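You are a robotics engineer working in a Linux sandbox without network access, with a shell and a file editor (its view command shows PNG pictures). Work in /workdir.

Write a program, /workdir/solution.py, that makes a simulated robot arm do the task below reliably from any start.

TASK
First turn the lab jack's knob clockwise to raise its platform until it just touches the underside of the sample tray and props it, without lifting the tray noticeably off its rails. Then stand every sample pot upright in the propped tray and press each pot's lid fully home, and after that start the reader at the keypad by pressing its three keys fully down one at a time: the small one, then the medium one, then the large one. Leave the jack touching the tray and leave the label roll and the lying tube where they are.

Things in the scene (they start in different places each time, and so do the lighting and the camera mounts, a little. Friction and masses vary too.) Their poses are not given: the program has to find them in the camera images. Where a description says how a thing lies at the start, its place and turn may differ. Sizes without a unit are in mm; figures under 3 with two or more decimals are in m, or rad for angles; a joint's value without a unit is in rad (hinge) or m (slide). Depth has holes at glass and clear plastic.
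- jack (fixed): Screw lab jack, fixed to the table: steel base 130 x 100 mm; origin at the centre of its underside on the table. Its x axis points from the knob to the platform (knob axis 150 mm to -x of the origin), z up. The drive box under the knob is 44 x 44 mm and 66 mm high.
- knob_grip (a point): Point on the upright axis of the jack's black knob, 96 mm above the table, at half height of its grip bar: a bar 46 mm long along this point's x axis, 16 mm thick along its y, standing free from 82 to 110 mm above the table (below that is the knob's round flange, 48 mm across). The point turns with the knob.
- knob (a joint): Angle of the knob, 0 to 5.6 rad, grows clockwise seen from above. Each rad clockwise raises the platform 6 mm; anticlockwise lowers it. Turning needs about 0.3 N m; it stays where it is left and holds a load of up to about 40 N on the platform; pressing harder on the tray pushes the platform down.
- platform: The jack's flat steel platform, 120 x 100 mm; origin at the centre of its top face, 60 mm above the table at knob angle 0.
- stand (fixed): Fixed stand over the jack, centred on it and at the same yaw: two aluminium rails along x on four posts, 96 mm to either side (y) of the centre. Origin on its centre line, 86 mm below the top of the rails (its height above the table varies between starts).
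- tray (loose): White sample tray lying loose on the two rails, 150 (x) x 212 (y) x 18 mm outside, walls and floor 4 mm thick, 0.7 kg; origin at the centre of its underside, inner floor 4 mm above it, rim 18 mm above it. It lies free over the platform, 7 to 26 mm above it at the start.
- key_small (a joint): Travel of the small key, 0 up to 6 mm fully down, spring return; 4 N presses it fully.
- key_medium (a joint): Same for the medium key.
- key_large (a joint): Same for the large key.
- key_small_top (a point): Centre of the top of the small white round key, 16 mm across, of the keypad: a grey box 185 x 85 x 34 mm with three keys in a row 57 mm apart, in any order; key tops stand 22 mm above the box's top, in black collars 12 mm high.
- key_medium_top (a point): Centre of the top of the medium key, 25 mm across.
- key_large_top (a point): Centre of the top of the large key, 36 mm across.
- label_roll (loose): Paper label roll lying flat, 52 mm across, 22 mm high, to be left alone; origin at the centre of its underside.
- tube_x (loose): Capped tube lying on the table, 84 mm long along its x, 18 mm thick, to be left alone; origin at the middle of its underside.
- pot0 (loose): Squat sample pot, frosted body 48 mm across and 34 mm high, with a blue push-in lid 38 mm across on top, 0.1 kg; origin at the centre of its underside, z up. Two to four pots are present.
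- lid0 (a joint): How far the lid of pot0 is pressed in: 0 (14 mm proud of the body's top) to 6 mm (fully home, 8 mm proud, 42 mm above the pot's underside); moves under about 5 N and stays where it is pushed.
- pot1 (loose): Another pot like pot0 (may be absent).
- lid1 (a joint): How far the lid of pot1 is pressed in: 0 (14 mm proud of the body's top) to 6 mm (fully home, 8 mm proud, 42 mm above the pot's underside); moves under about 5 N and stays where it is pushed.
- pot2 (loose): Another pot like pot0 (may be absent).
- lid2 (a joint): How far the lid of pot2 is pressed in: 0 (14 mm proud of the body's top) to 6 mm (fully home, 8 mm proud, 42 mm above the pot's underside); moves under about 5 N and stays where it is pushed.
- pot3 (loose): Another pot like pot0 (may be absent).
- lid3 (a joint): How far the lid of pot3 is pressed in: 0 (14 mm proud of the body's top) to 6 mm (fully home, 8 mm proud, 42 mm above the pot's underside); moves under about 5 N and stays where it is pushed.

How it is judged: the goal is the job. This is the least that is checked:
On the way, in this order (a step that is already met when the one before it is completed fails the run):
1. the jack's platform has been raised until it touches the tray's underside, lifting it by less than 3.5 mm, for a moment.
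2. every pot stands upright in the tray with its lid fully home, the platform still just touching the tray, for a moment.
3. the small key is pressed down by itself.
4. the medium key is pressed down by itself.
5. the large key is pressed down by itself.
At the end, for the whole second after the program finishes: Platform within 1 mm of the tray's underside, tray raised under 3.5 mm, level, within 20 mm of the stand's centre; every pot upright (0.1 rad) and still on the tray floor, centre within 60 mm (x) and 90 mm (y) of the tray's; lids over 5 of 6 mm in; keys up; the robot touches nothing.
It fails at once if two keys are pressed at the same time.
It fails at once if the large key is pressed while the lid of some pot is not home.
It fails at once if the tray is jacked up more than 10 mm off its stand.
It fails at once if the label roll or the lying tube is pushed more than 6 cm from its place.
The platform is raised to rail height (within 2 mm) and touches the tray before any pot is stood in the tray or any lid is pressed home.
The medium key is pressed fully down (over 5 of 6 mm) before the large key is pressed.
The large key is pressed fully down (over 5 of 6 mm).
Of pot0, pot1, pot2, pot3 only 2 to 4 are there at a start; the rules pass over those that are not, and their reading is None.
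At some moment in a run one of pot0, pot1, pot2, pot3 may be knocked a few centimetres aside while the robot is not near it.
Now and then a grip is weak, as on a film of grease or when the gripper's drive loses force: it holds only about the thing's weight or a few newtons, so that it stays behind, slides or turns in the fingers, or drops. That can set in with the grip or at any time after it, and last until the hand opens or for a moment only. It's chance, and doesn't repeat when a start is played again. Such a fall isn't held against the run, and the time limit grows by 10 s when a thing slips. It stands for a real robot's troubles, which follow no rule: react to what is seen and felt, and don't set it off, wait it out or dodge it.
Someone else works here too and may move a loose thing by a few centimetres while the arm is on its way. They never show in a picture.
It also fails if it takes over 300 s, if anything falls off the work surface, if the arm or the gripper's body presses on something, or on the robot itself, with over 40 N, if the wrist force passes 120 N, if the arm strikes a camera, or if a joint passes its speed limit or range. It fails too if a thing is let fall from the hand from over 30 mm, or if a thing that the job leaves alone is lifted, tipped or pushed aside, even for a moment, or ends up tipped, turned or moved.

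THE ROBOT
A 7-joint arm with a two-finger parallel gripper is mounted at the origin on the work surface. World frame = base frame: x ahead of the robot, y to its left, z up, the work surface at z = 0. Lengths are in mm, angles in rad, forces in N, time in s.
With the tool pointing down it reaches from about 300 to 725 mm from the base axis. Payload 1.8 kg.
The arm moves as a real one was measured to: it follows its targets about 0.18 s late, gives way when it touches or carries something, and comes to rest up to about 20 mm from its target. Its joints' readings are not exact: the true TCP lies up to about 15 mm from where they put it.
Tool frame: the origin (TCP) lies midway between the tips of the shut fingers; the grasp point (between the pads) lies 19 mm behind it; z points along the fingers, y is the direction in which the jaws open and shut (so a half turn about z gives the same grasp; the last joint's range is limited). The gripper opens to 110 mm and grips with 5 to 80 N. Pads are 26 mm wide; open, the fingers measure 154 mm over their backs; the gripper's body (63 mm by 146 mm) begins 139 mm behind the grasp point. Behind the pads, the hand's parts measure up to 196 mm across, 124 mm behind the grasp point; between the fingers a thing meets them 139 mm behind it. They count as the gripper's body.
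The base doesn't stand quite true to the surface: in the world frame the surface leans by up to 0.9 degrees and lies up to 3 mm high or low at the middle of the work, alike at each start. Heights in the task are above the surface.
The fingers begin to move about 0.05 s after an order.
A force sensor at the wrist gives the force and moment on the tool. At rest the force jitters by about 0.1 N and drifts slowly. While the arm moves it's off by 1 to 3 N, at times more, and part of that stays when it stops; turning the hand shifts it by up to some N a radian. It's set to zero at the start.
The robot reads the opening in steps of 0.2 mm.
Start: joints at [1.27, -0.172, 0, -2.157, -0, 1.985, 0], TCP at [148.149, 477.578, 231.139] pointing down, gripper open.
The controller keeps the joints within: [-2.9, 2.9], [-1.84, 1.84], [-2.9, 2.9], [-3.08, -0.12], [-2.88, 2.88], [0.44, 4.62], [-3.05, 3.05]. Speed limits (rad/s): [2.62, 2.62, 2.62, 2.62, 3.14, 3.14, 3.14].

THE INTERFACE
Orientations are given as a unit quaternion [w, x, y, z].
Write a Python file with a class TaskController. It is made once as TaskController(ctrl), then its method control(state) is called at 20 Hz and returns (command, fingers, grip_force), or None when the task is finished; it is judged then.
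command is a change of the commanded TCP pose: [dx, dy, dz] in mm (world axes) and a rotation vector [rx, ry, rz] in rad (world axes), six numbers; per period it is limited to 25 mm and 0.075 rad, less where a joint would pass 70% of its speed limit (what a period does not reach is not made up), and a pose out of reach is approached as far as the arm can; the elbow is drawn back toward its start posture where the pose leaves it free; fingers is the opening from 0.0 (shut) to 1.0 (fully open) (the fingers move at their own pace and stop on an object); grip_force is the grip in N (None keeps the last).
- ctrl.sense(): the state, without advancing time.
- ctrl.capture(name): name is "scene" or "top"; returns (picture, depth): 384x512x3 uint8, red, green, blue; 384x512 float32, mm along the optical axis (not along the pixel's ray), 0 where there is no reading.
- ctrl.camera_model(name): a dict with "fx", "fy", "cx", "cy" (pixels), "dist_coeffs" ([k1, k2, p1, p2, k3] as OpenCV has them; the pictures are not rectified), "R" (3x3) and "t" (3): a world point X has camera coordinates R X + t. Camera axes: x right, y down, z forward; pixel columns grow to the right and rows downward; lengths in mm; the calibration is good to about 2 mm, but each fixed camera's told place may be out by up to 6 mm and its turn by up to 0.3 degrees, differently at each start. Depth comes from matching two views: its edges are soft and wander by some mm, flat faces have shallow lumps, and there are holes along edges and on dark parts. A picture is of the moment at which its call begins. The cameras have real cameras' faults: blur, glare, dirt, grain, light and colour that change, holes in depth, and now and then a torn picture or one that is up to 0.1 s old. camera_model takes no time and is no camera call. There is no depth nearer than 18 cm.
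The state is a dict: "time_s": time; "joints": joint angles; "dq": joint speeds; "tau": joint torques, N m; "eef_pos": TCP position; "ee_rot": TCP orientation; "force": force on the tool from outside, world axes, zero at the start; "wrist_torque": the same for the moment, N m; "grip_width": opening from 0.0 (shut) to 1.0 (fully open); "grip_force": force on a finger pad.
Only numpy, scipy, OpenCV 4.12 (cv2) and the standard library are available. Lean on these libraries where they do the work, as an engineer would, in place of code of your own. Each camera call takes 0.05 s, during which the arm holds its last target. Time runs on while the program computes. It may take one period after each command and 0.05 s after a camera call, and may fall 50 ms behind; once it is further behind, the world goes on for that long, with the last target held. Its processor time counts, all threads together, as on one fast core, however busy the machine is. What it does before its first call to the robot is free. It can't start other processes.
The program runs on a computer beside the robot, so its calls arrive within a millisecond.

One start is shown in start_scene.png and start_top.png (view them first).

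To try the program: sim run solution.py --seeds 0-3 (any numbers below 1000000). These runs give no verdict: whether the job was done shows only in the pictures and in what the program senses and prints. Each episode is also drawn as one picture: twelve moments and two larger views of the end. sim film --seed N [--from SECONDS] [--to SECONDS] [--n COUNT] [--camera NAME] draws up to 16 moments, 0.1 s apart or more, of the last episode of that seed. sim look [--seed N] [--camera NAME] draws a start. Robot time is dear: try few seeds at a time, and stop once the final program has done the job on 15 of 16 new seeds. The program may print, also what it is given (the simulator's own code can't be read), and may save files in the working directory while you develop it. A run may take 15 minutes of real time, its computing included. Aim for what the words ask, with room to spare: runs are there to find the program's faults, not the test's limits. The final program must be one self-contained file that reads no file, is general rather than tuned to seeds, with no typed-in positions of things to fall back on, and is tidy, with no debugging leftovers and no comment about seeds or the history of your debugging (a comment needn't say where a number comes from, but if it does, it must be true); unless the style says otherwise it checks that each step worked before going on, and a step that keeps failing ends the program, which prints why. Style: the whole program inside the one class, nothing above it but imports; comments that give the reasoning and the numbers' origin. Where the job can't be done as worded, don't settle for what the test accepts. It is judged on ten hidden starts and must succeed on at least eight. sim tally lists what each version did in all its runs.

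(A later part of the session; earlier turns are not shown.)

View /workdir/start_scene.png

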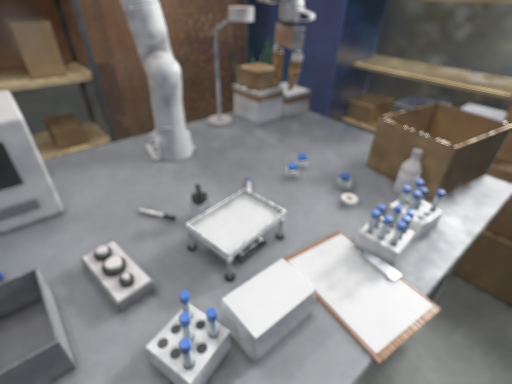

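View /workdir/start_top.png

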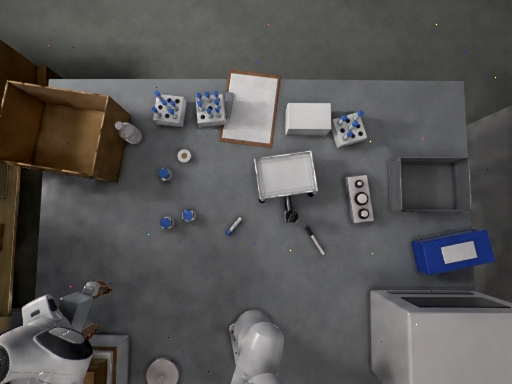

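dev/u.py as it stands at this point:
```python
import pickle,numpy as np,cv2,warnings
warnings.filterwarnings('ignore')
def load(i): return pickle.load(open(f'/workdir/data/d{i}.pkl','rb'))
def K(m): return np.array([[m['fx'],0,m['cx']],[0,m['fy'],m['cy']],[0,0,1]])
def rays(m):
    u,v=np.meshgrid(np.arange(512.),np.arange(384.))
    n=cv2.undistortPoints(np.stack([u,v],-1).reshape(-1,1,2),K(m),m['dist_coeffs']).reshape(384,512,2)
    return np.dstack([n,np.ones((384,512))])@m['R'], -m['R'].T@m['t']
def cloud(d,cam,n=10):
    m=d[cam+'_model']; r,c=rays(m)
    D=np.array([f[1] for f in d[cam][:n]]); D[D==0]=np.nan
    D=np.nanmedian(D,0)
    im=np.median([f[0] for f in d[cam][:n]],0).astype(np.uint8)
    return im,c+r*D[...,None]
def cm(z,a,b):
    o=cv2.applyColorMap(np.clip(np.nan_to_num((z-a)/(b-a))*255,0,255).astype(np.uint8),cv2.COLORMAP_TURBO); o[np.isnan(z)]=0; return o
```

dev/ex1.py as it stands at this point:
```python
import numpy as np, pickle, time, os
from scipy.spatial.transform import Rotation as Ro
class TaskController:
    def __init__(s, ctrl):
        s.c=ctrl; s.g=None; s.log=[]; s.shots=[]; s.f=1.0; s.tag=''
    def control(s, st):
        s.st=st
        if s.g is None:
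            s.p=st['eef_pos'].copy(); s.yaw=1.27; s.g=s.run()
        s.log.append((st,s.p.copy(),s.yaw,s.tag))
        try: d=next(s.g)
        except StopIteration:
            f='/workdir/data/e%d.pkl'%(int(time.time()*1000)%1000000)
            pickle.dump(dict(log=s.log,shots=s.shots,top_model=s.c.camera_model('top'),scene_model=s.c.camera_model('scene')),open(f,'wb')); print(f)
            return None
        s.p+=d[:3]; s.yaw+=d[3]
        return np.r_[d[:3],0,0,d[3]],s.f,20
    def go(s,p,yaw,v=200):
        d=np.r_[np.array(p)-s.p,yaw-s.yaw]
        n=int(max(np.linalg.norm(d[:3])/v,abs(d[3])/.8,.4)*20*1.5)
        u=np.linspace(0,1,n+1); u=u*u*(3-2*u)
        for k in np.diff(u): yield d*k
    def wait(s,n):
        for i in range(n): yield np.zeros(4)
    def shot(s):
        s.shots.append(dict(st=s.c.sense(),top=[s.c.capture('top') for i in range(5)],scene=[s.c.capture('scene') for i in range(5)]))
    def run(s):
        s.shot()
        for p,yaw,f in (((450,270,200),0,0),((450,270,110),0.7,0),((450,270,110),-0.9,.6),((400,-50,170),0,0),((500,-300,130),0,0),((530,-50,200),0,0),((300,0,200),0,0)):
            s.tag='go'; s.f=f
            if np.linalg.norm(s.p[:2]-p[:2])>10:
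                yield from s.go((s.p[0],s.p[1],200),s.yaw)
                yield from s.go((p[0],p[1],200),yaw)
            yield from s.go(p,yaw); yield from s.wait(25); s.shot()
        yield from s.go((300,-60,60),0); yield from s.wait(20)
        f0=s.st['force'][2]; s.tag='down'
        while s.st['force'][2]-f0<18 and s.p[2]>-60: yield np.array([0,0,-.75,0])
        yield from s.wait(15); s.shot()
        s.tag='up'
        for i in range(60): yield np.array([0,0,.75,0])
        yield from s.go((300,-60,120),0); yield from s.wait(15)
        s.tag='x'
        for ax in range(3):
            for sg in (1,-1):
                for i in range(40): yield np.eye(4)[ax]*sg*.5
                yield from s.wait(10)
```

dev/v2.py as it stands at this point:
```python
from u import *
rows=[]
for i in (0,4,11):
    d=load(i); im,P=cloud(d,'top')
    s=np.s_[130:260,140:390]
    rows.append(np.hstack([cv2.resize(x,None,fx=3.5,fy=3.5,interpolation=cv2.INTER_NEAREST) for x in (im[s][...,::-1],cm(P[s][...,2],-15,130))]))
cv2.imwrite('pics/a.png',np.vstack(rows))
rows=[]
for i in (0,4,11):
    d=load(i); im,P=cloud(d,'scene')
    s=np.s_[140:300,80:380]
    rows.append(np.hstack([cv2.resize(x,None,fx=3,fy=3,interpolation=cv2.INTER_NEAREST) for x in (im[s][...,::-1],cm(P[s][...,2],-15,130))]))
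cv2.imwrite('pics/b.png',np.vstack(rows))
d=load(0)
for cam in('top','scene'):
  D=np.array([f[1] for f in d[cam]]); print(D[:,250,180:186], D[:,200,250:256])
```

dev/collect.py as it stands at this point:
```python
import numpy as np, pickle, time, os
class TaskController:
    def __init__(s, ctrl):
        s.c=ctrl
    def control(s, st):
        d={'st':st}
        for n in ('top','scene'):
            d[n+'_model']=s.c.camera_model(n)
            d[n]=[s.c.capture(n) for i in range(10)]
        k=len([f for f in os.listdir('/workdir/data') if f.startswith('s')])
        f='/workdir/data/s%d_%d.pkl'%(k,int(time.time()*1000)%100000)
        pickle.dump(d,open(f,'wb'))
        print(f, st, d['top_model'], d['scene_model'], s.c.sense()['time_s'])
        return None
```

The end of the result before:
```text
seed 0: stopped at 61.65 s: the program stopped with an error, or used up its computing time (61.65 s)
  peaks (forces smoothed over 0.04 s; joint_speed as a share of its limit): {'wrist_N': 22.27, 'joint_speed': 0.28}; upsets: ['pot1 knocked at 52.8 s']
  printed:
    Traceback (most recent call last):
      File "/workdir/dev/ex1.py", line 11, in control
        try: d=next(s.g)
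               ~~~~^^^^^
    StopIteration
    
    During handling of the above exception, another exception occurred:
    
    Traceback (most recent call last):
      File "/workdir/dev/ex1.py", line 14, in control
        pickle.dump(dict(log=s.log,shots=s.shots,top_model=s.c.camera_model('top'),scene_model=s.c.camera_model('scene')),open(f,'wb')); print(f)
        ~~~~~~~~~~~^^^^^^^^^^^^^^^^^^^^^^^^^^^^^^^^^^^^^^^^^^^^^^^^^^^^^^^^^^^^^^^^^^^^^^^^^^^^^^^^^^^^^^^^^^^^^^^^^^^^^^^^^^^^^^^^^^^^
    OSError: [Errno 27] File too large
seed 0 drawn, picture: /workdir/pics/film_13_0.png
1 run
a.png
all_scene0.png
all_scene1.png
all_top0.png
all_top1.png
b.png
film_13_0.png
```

```bash
cd /workdir; ls -la data | tail -4; rm data/e*; python3 - <<'E'
s=open('dev/ex1.py').read()
s=s.replace("top=[s.c.capture('top') for i in range(5)],scene=[s.c.capture('scene') for i in range(5)]","top=s.cap('top'),scene=s.cap('scene')")
s=s.replace("    def run(s):","""    def cap(s,n):
        F=[s.c.capture(n) for i in range(5)]
        D=np.sort(np.array([f[1] for f in F]),0); k=(D>0).sum(0)
        return [(np.median([f[0] for f in F],0).astype(np.uint8),np.where(k>1,D.sum(0)/np.maximum(k,1),0).astype(np.float32))]
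    def run(s):""")
open('dev/ex1.py','w').write(s)
E
sim run dev/ex1.py --seeds 0-1
```

View /workdir/pics/film_13_0.png

```text
-rw-r--r-- 1 agent agent 27528487 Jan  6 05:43 d7.pkl
-rw-r--r-- 1 agent agent 27528487 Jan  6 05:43 d8.pkl
-rw-r--r-- 1 agent agent 27528487 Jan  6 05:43 d9.pkl
-rw-r--r-- 1 agent agent 67108864 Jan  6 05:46 e386935.pkl
seed 0: ran (62.95 s)
  peaks (forces smoothed over 0.04 s; joint_speed as a share of its limit): {'wrist_N': 22.27, 'joint_speed': 0.28}; upsets: ['pot1 knocked at 52.8 s']
  printed:
    /workdir/data/e469857.pkl
seed 1: ran (63.02 s, 0.07 s of it while the program computed)
  peaks (forces smoothed over 0.04 s; joint_speed as a share of its limit): {'wrist_N': 22.33, 'joint_speed': 0.28}; upsets: ['pot2 knocked at 44.2 s']
  printed:
    /workdir/data/e482459.pkl
seed 0 drawn, picture: /workdir/pics/film_15_0.png
seed 1 drawn, picture: /workdir/pics/film_15_1.png
2 run
```

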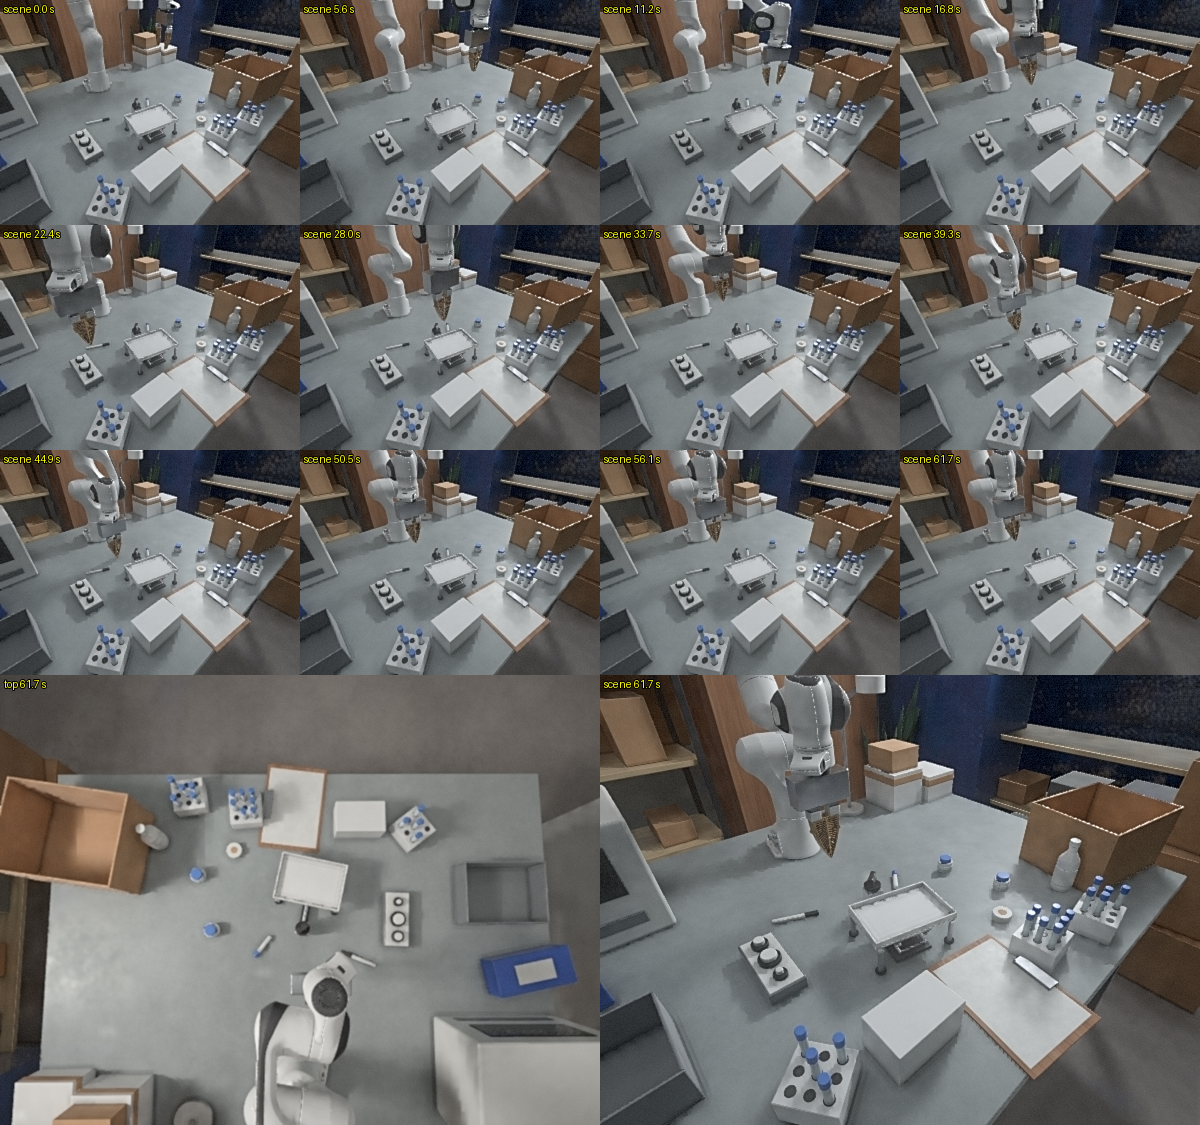

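```bash
cd /workdir; mv data/e469857.pkl data/e0.pkl; mv data/e482459.pkl data/e1.pkl; cat >> dev/u.py <<'E'
from scipy.spatial.transform import Rotation as Ro
def proj(m,X):
    X=np.asarray(X,float)
    return cv2.projectPoints(X.reshape(-1,1,3),cv2.Rodrigues(m['R'])[0],m['t'],K(m),m['dist_coeffs'])[0].reshape(X.shape[:-1]+(2,))
def rot(st): return Ro.from_quat(st['ee_rot'],scalar_first=True).as_matrix()
def plot(panels,f,W=1600,H=220):
    out=[]
    for name,t,Y in panels:
        Y=np.asarray(Y,float).reshape(len(t),-1); im=np.full((H,W,3),255,np.uint8); t=np.asarray(t,float)
        lo,hi=np.nanmin(Y),np.nanmax(Y)+1e-9
        for v in np.linspace(lo,hi,6):
            y=int(H-10-(v-lo)/(hi-lo)*(H-30)); cv2.line(im,(60,y),(W,y),(225,225,225)); cv2.putText(im,'%.3g'%v,(0,y+4),0,.4,(0,0,0))
        X=lambda x:60+(x-t.min())/(t.max()-t.min())*(W-70)
        for v in np.linspace(t.min(),t.max(),16):
            cv2.line(im,(int(X(v)),0),(int(X(v)),H),(225,225,225)); cv2.putText(im,'%.1f'%v,(int(X(v)),H-1),0,.4,(0,0,0))
        for k in range(Y.shape[1]):
            cv2.polylines(im,[np.c_[X(t),H-10-(Y[:,k]-lo)/(hi-lo)*(H-30)].astype(np.int32)],False,[(0,0,255),(0,160,0),(255,0,0),(0,0,0),(200,0,200)][k%5],1,cv2.LINE_AA)
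        cv2.putText(im,name,(70,14),0,.5,(0,0,0)); out.append(im)
    cv2.imwrite(f,np.vstack(out))
E
cat > dev/v3.py <<'E'
from u import *
d=pickle.load(open('data/e0.pkl','rb')); L=d['log']
t=[l[0]['time_s'] for l in L]; g=lambda k:np.array([l[0][k] for l in L])
cmd=np.array([l[1] for l in L]); 
re=np.array([Ro.from_matrix(rot(l[0])@(Ro.from_euler('z',l[2])*Ro.from_euler('x',np.pi)).as_matrix().T).as_rotvec() for l in L])
plot([('cmd',t,cmd),('err',t,np.clip(g('eef_pos')-cmd,-25,25)),('roterr',t,np.clip(re,-.06,.06)),('F',t,np.clip(g('force'),-6,25)),('T',t,g('wrist_torque')),('Tz',t,g('wrist_torque')[:,2])],'pics/a.png')
rows=[]
for e in (0,1):
  d=pickle.load(open(f'data/e{e}.pkl','rb')); r1=[];r2=[]
  for s in [d['shots'][k] for k in (2,3,4,5,6,8)]:
    s.update(scene_model=d['scene_model']); im,P=cloud(s,'scene'); m=d['scene_model']
    p=s['st']['eef_pos']; u=proj(m,p); c=np.round(u).astype(int)
    dep=s['scene'][0][1].copy(); dep[dep==0]=np.nan; z0=(m['R']@p+m['t'])[2]
    for r,x in((r1,im[...,::-1]),(r2,cm(dep-z0,-100,100))):
        x=cv2.copyMakeBorder(x,80,80,80,80,0)[c[1]+20:c[1]+95,c[0]+50:c[0]+110]
        x=cv2.resize(x,None,fx=5,fy=5,interpolation=cv2.INTER_CUBIC)
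        cv2.circle(x,tuple(((u-c+[30.5,60.5])*5).astype(int)),3,(0,255,0),-1); r.append(x)
  rows+=[np.hstack(r1),np.hstack(r2)]
  print([ (l[0]['eef_pos'].round(1),l[0]['force'].round(1)) for l in d['log'] if l[3]=='down'][-45::3])
cv2.imwrite('pics/b.png',np.vstack(rows))
cv2.imwrite('pics/c.png',np.vstack([np.hstack([d['shots'][k]['top'][0][0][...,::-1] for k in ks]) for ks in((1,2,3),(4,5,6))]))
E
python3 dev/v3.py
```

View /workdir/pics/a.png

View /workdir/pics/b.png

View /workdir/pics/c.png

```text
[(array([298.9, -54.4,  12.3]), array([ 0.6, -0.3, -0.1])), (array([298.9, -54.5,  10.1]), array([ 0.8, -0.4,  0.4])), (array([299. , -54.7,   7.9]), array([ 0.6, -0.5,  0.3])), (array([299. , -54.8,   5.6]), array([ 0.6, -0. ,  0.2])), (array([299. , -55. ,   3.4]), array([ 0.3, -0.3,  0. ])), (array([299.1, -55.1,   1.9]), array([-2.2,  1.2,  8.7])), (array([299.2, -55.1,   2. ]), array([-2.2,  1.1,  8.5])), (array([299.3, -55.1,   1.8]), array([-3. ,  1.4, 10.7])), (array([299.3, -55.1,   1.7]), array([-4.2,  1.1, 13.7])), (array([299.4, -55.1,   1.6]), array([-5.3,  1.4, 17. ])), (array([299.5, -55.1,   1.4]), array([-6.6,  1.6, 20.1])), (array([299.5, -55.1,   1.4]), array([-6.9,  2. , 21. ])), (array([299.5, -55.1,   1.4]), array([-7. ,  1.7, 21. ])), (array([299.5, -55.1,   1.4]), array([-7.1,  1.8, 21.1])), (array([299.5, -55.1,   1.4]), array([-7. ,  1.8, 21.1]))]
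[(array([298.9, -54.4,  12.3]), array([-0.4,  0.1,  0.7])), (array([298.9, -54.5,  10.1]), array([-0.4,  0.3,  0.4])), (array([298.9, -54.7,   7.9]), array([-0.7,  0.1,  0.3])), (array([299. , -54.8,   5.6]), array([-0.6, -0.1,  0. ])), (array([299. , -55. ,   3.4]), array([-0.6,  0.3,  0.3])), (array([299.1, -55.1,   1.9]), array([-3.1,  1.5,  8.7])), (array([299.2, -55.1,   1.9]), array([-3.4,  1.6,  8.6])), (array([299.3, -55.1,   1.8]), array([-4. ,  1.7, 10.7])), (array([299.3, -55.1,   1.7]), array([-5.3,  1.7, 13.8])), (array([299.4, -55.1,   1.6]), array([-6.4,  1.9, 16.9])), (array([299.5, -55.1,   1.4]), array([-7.7,  2.1, 20.3])), (array([299.5, -55.1,   1.4]), array([-7.8,  2.3, 21.5])), (array([299.5, -55.1,   1.4]), array([-7.8,  2.3, 21.5])), (array([299.5, -55.1,   1.4]), array([-7.8,  2.1, 21.4])), (array([299.5, -55.1,   1.4]), array([-8.1,  2.2, 21.3]))]
```

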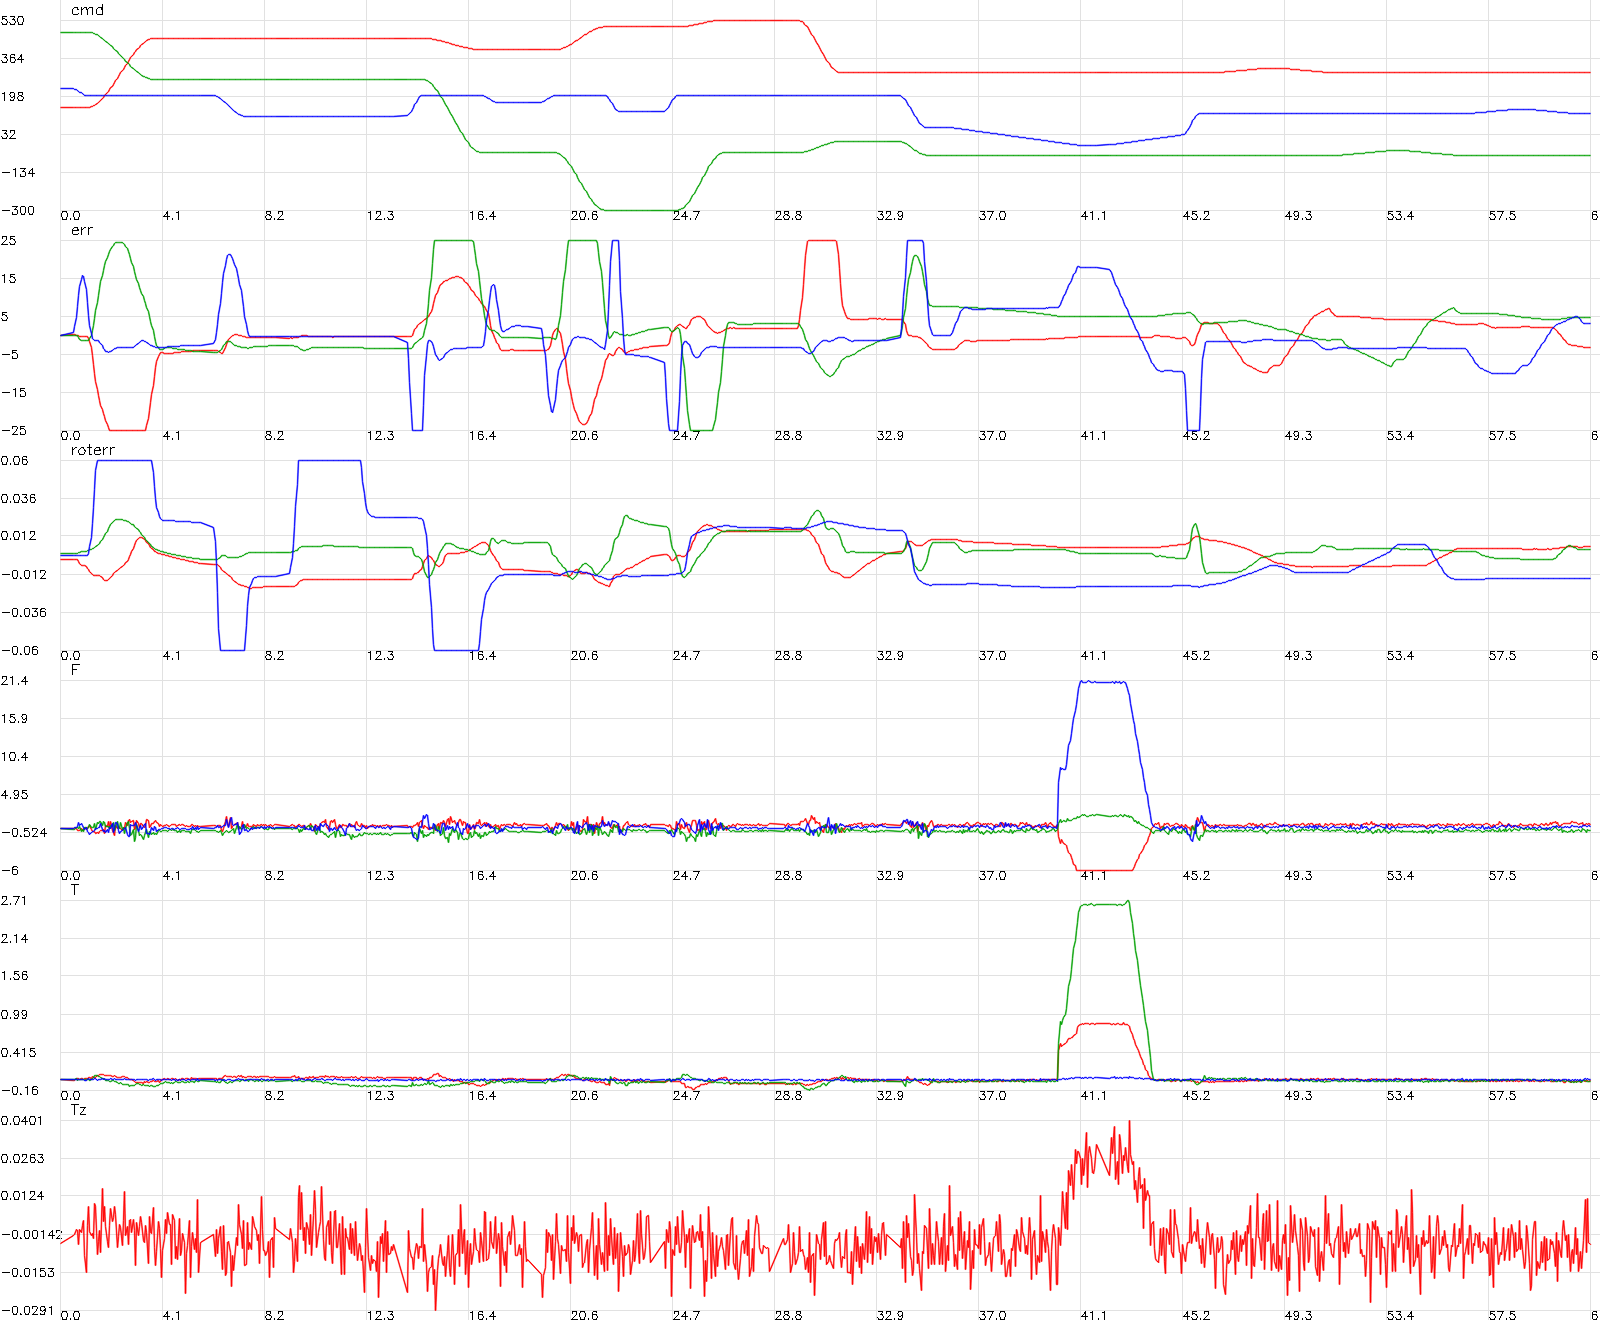

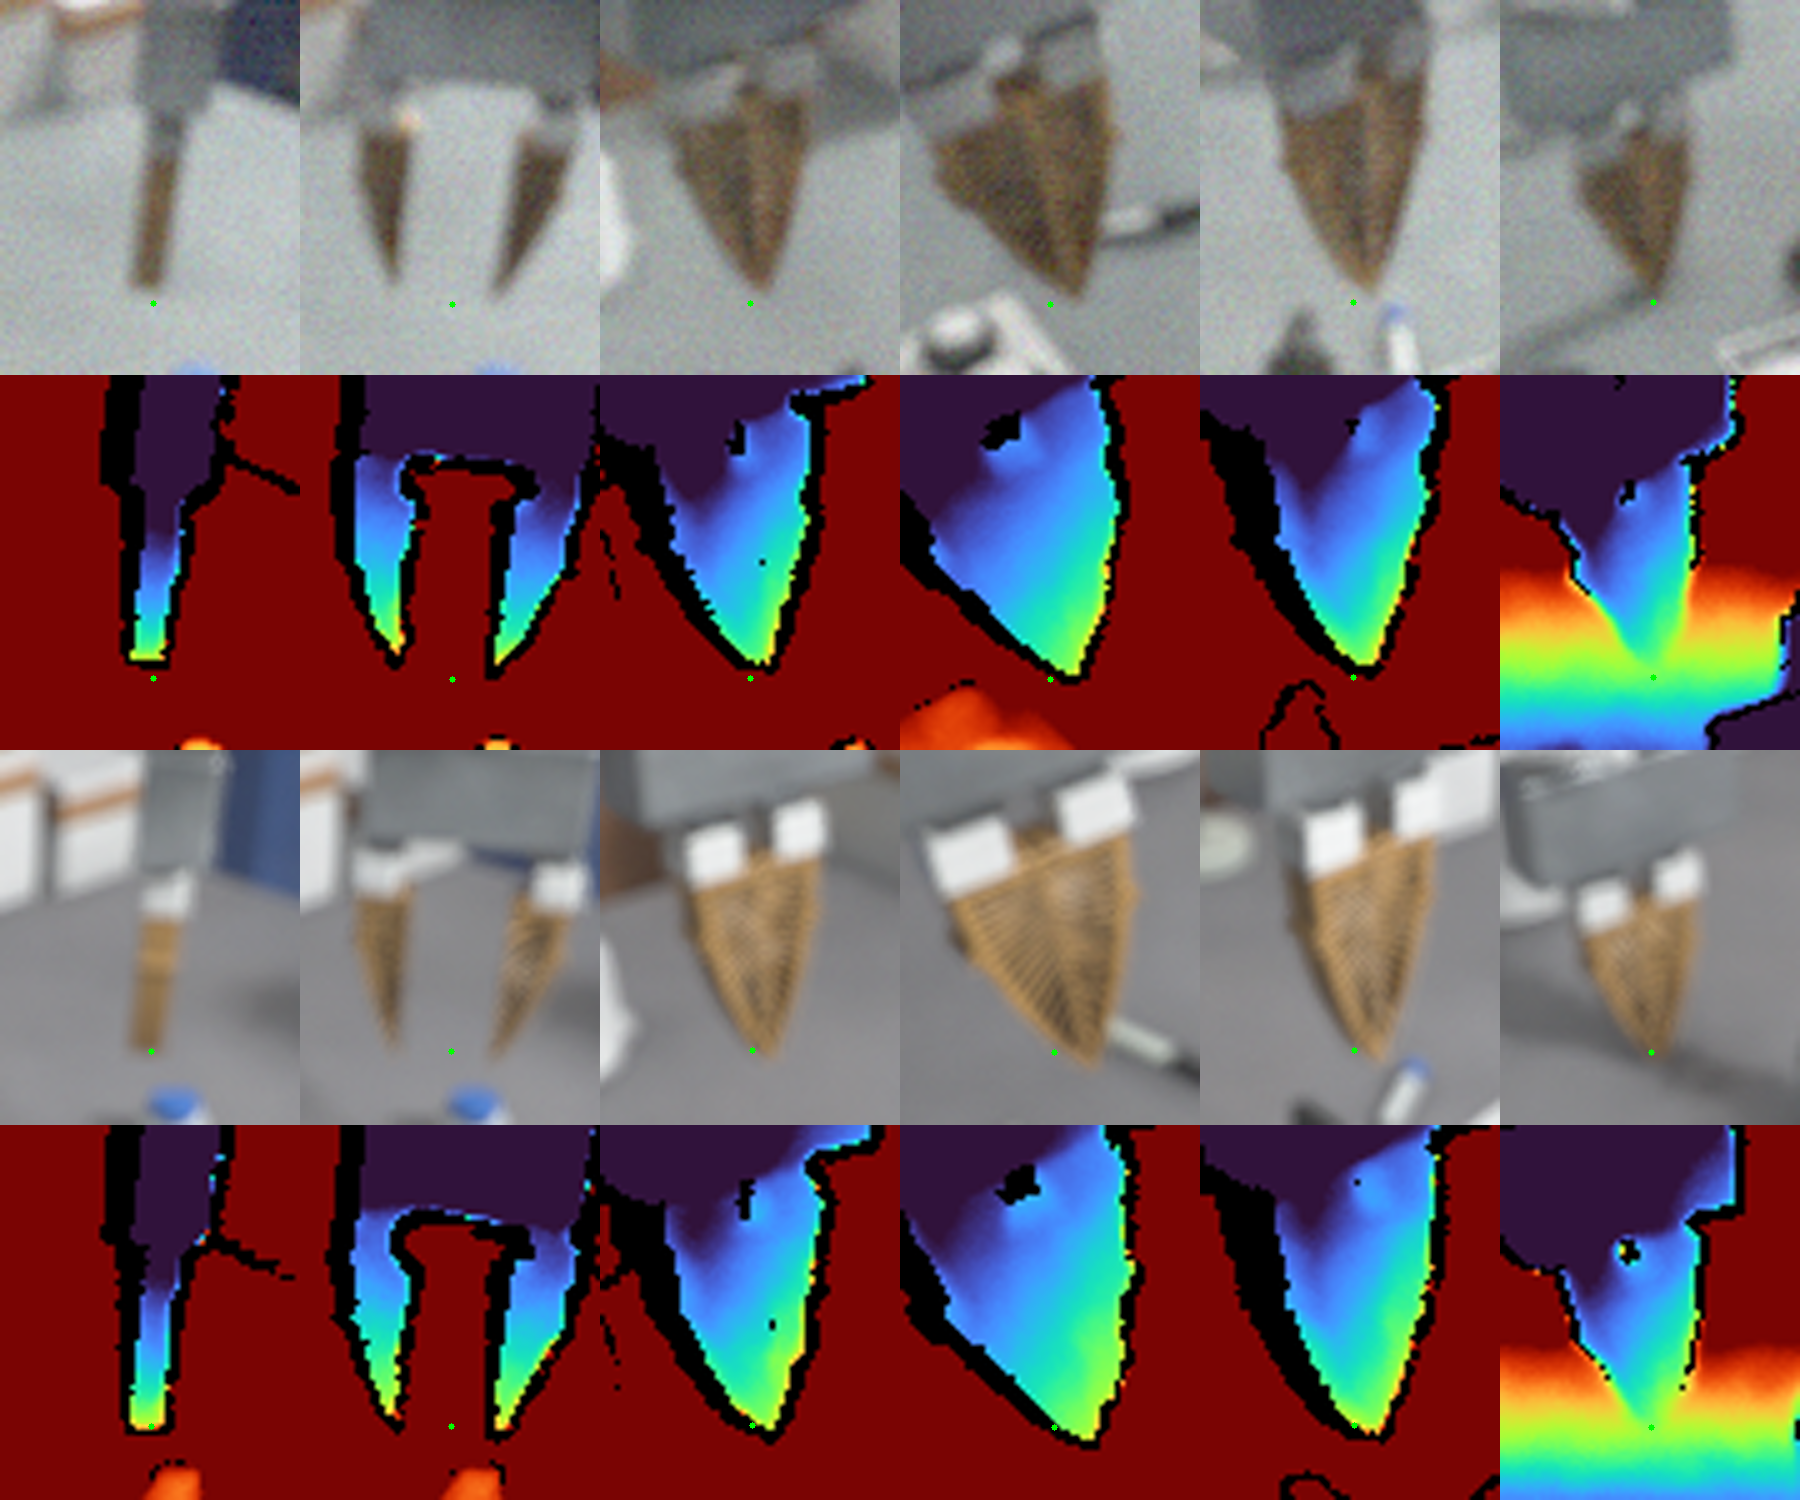

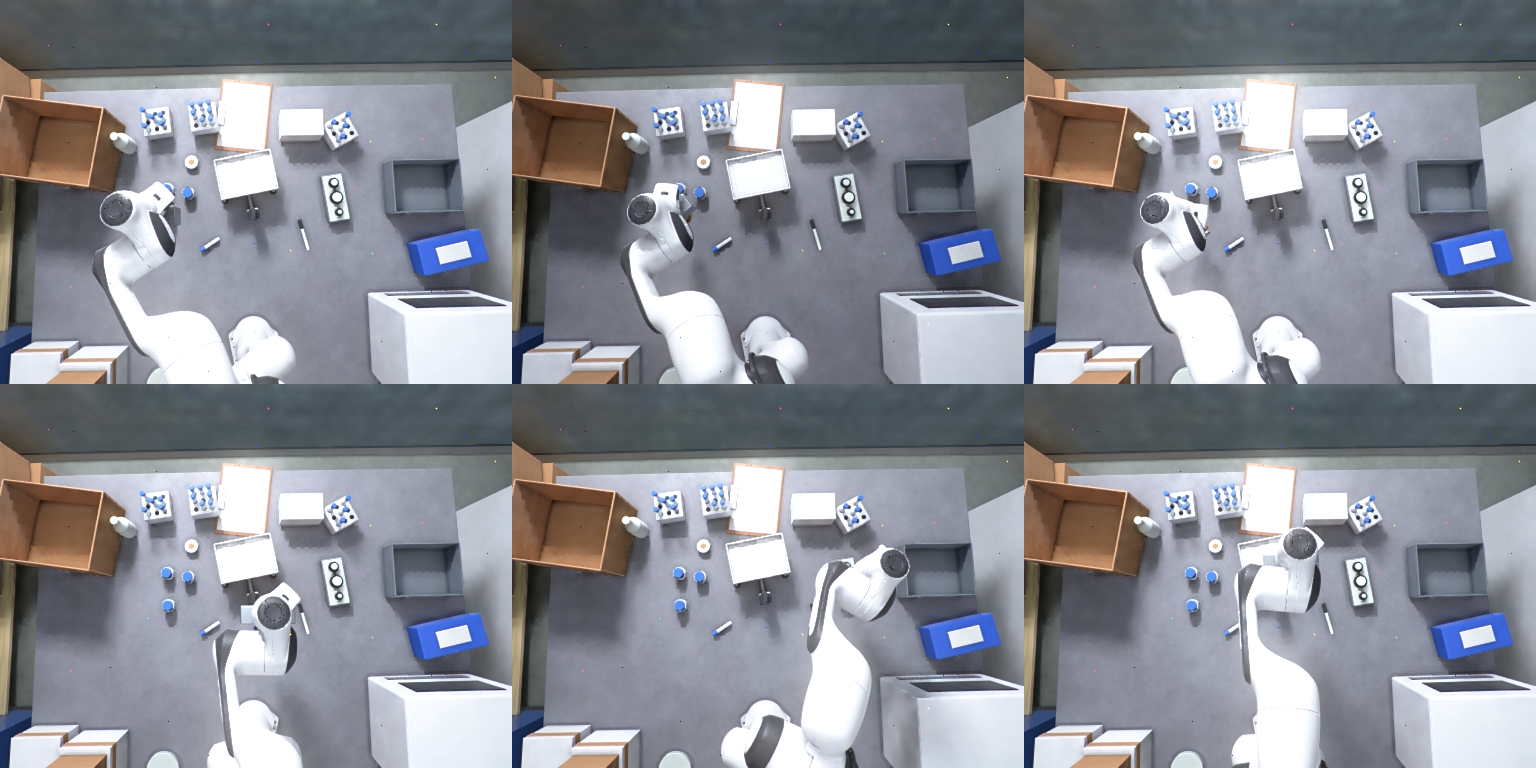

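```bash
cd /workdir; cat > dev/v4.py <<'E'
from u import *
def plane(P):
    r=np.hypot(P[...,0],P[...,1]); Q=P[(r>250)&(r<750)&(P[...,0]>200)&(abs(P[...,1])<450)&(abs(P[...,2])<30)]
    A=np.c_[Q[:,:2]-[500,0],np.ones(len(Q))]; c=np.r_[0,0,np.median(Q[:,2])]
    for tol in(12,6,4,3):
        k=abs(Q[:,2]-A@c)<tol; c=np.linalg.lstsq(A[k],Q[k,2],rcond=None)[0]
    return c
ims=[]
for i in range(12):
    d=load(i)
    for cam in('top','scene'):
        im,P=cloud(d,cam); c=plane(P); h=P[...,2]-((P[...,:2]-[500,0])@c[:2]+c[2])
        g=[cv2.cvtColor(f[0],cv2.COLOR_RGB2GRAY).astype(np.float32) for f in d[cam]]
        w=cv2.createHanningWindow((512,384),cv2.CV_32F); sh=[]
        for x in g:
            M=np.eye(2,3,dtype=np.float32); cv2.findTransformECC(g[0],x,M,cv2.MOTION_TRANSLATION); sh.append(M[:,2])
        k=abs(h)<4
        md=[np.mean(f[1][k&(f[1]>0)]-np.mean([q[1] for q in d[cam]],0)[k&(f[1]>0)]) for f in d[cam]]
        print(i,cam,(c*[1000,1000,1]).round(1),'jit',np.std(sh,0).round(3),'bright',np.round([np.mean(g),np.std([x.mean() for x in g])],1),'dd',np.std(md).round(2))
        if i in(0,4,11): ims.append(cm(h,-10,10))
cv2.imwrite('pics/a.png',np.vstack([np.hstack(ims[0::2]),np.hstack(ims[1::2])]))
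E
python3 dev/v4.py
```

View /workdir/pics/a.png

View /workdir/pics/all_scene1.png

```text
0 top [9.  9.4 6.1] jit [0.011 0.006] bright [129.   18.3] dd 0.1
0 scene [ 6.2 11.8 11.6] jit [0.013 0.076] bright [127.5   1.9] dd 0.17
1 top [ 9.6 13.1  5.1] jit [0.004 0.002] bright [148.2   9.2] dd 0.2
1 scene [11.9 11.6  0.1] jit [0.002 0.01 ] bright [137.3   1.4] dd 0.14
2 top [13.6  7.9 -2. ] jit [0.007 0.033] bright [118.9   4.4] dd 0.11
2 scene [10.7 14.   1.2] jit [0.004 0.007] bright [125.9   2. ] dd 0.26
3 top [11.3  4.7  3. ] jit [0.01  0.007] bright [123.4   9.5] dd 0.15
3 scene [12.2  6.9  1. ] jit [0.005 0.011] bright [127.2   1.7] dd 0.18
4 top [ 8.4  7.5 -8.8] jit [0.008 0.061] bright [114.2   7.5] dd 0.07
4 scene [8.5 9.8 4.9] jit [0.007 0.025] bright [136.4   0.9] dd 0.21
5 top [9.8 7.7 2. ] jit [0.001 0.019] bright [159.7  13. ] dd 0.27
5 scene [7.3 6.  3. ] jit [0.003 0.012] bright [128.8   3.3] dd 0.1
6 top [11.3  3.7 -0. ] jit [0.013 0.056] bright [139.5  18.9] dd 0.09
6 scene [11.6  9.2  4.8] jit [0.003 0.003] bright [125.2   2. ] dd 0.17
7 top [13.   6.2  0.2] jit [0.006 0.01 ] bright [129.6   7.7] dd 0.11
7 scene [7.9 8.9 4.7] jit [0.002 0.007] bright [110.7   1. ] dd 0.1
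8 top [10.8  8.5  6.8] jit [0.002 0.088] bright [93.3  5.6] dd 0.05
8 scene [13.   4.7 -1. ] jit [0. 0.] bright [143.    0.4] dd 0.17
9 top [10.1  6.7  4.8] jit [0.009 0.008] bright [194.3   1.4] dd 0.46
9 scene [11.  12.7  5.5] jit [0.001 0.001] bright [133.    2.3] dd 0.16
10 top [ 8.4 11.1  4.9] jit [0.014 0.009] bright [153.9  22.3] dd 0.18
10 scene [13.5 10.   2. ] jit [0.001 0.001] bright [122.    1.6] dd 0.18
11 top [ 5.5  6.5 -2.8] jit [0.025 0.51 ] bright [204.8   7.3] dd 1.86
11 scene [ 8.1  7.2 -1.2] jit [0.001 0.001] bright [120.8   3. ] dd 0.17
```

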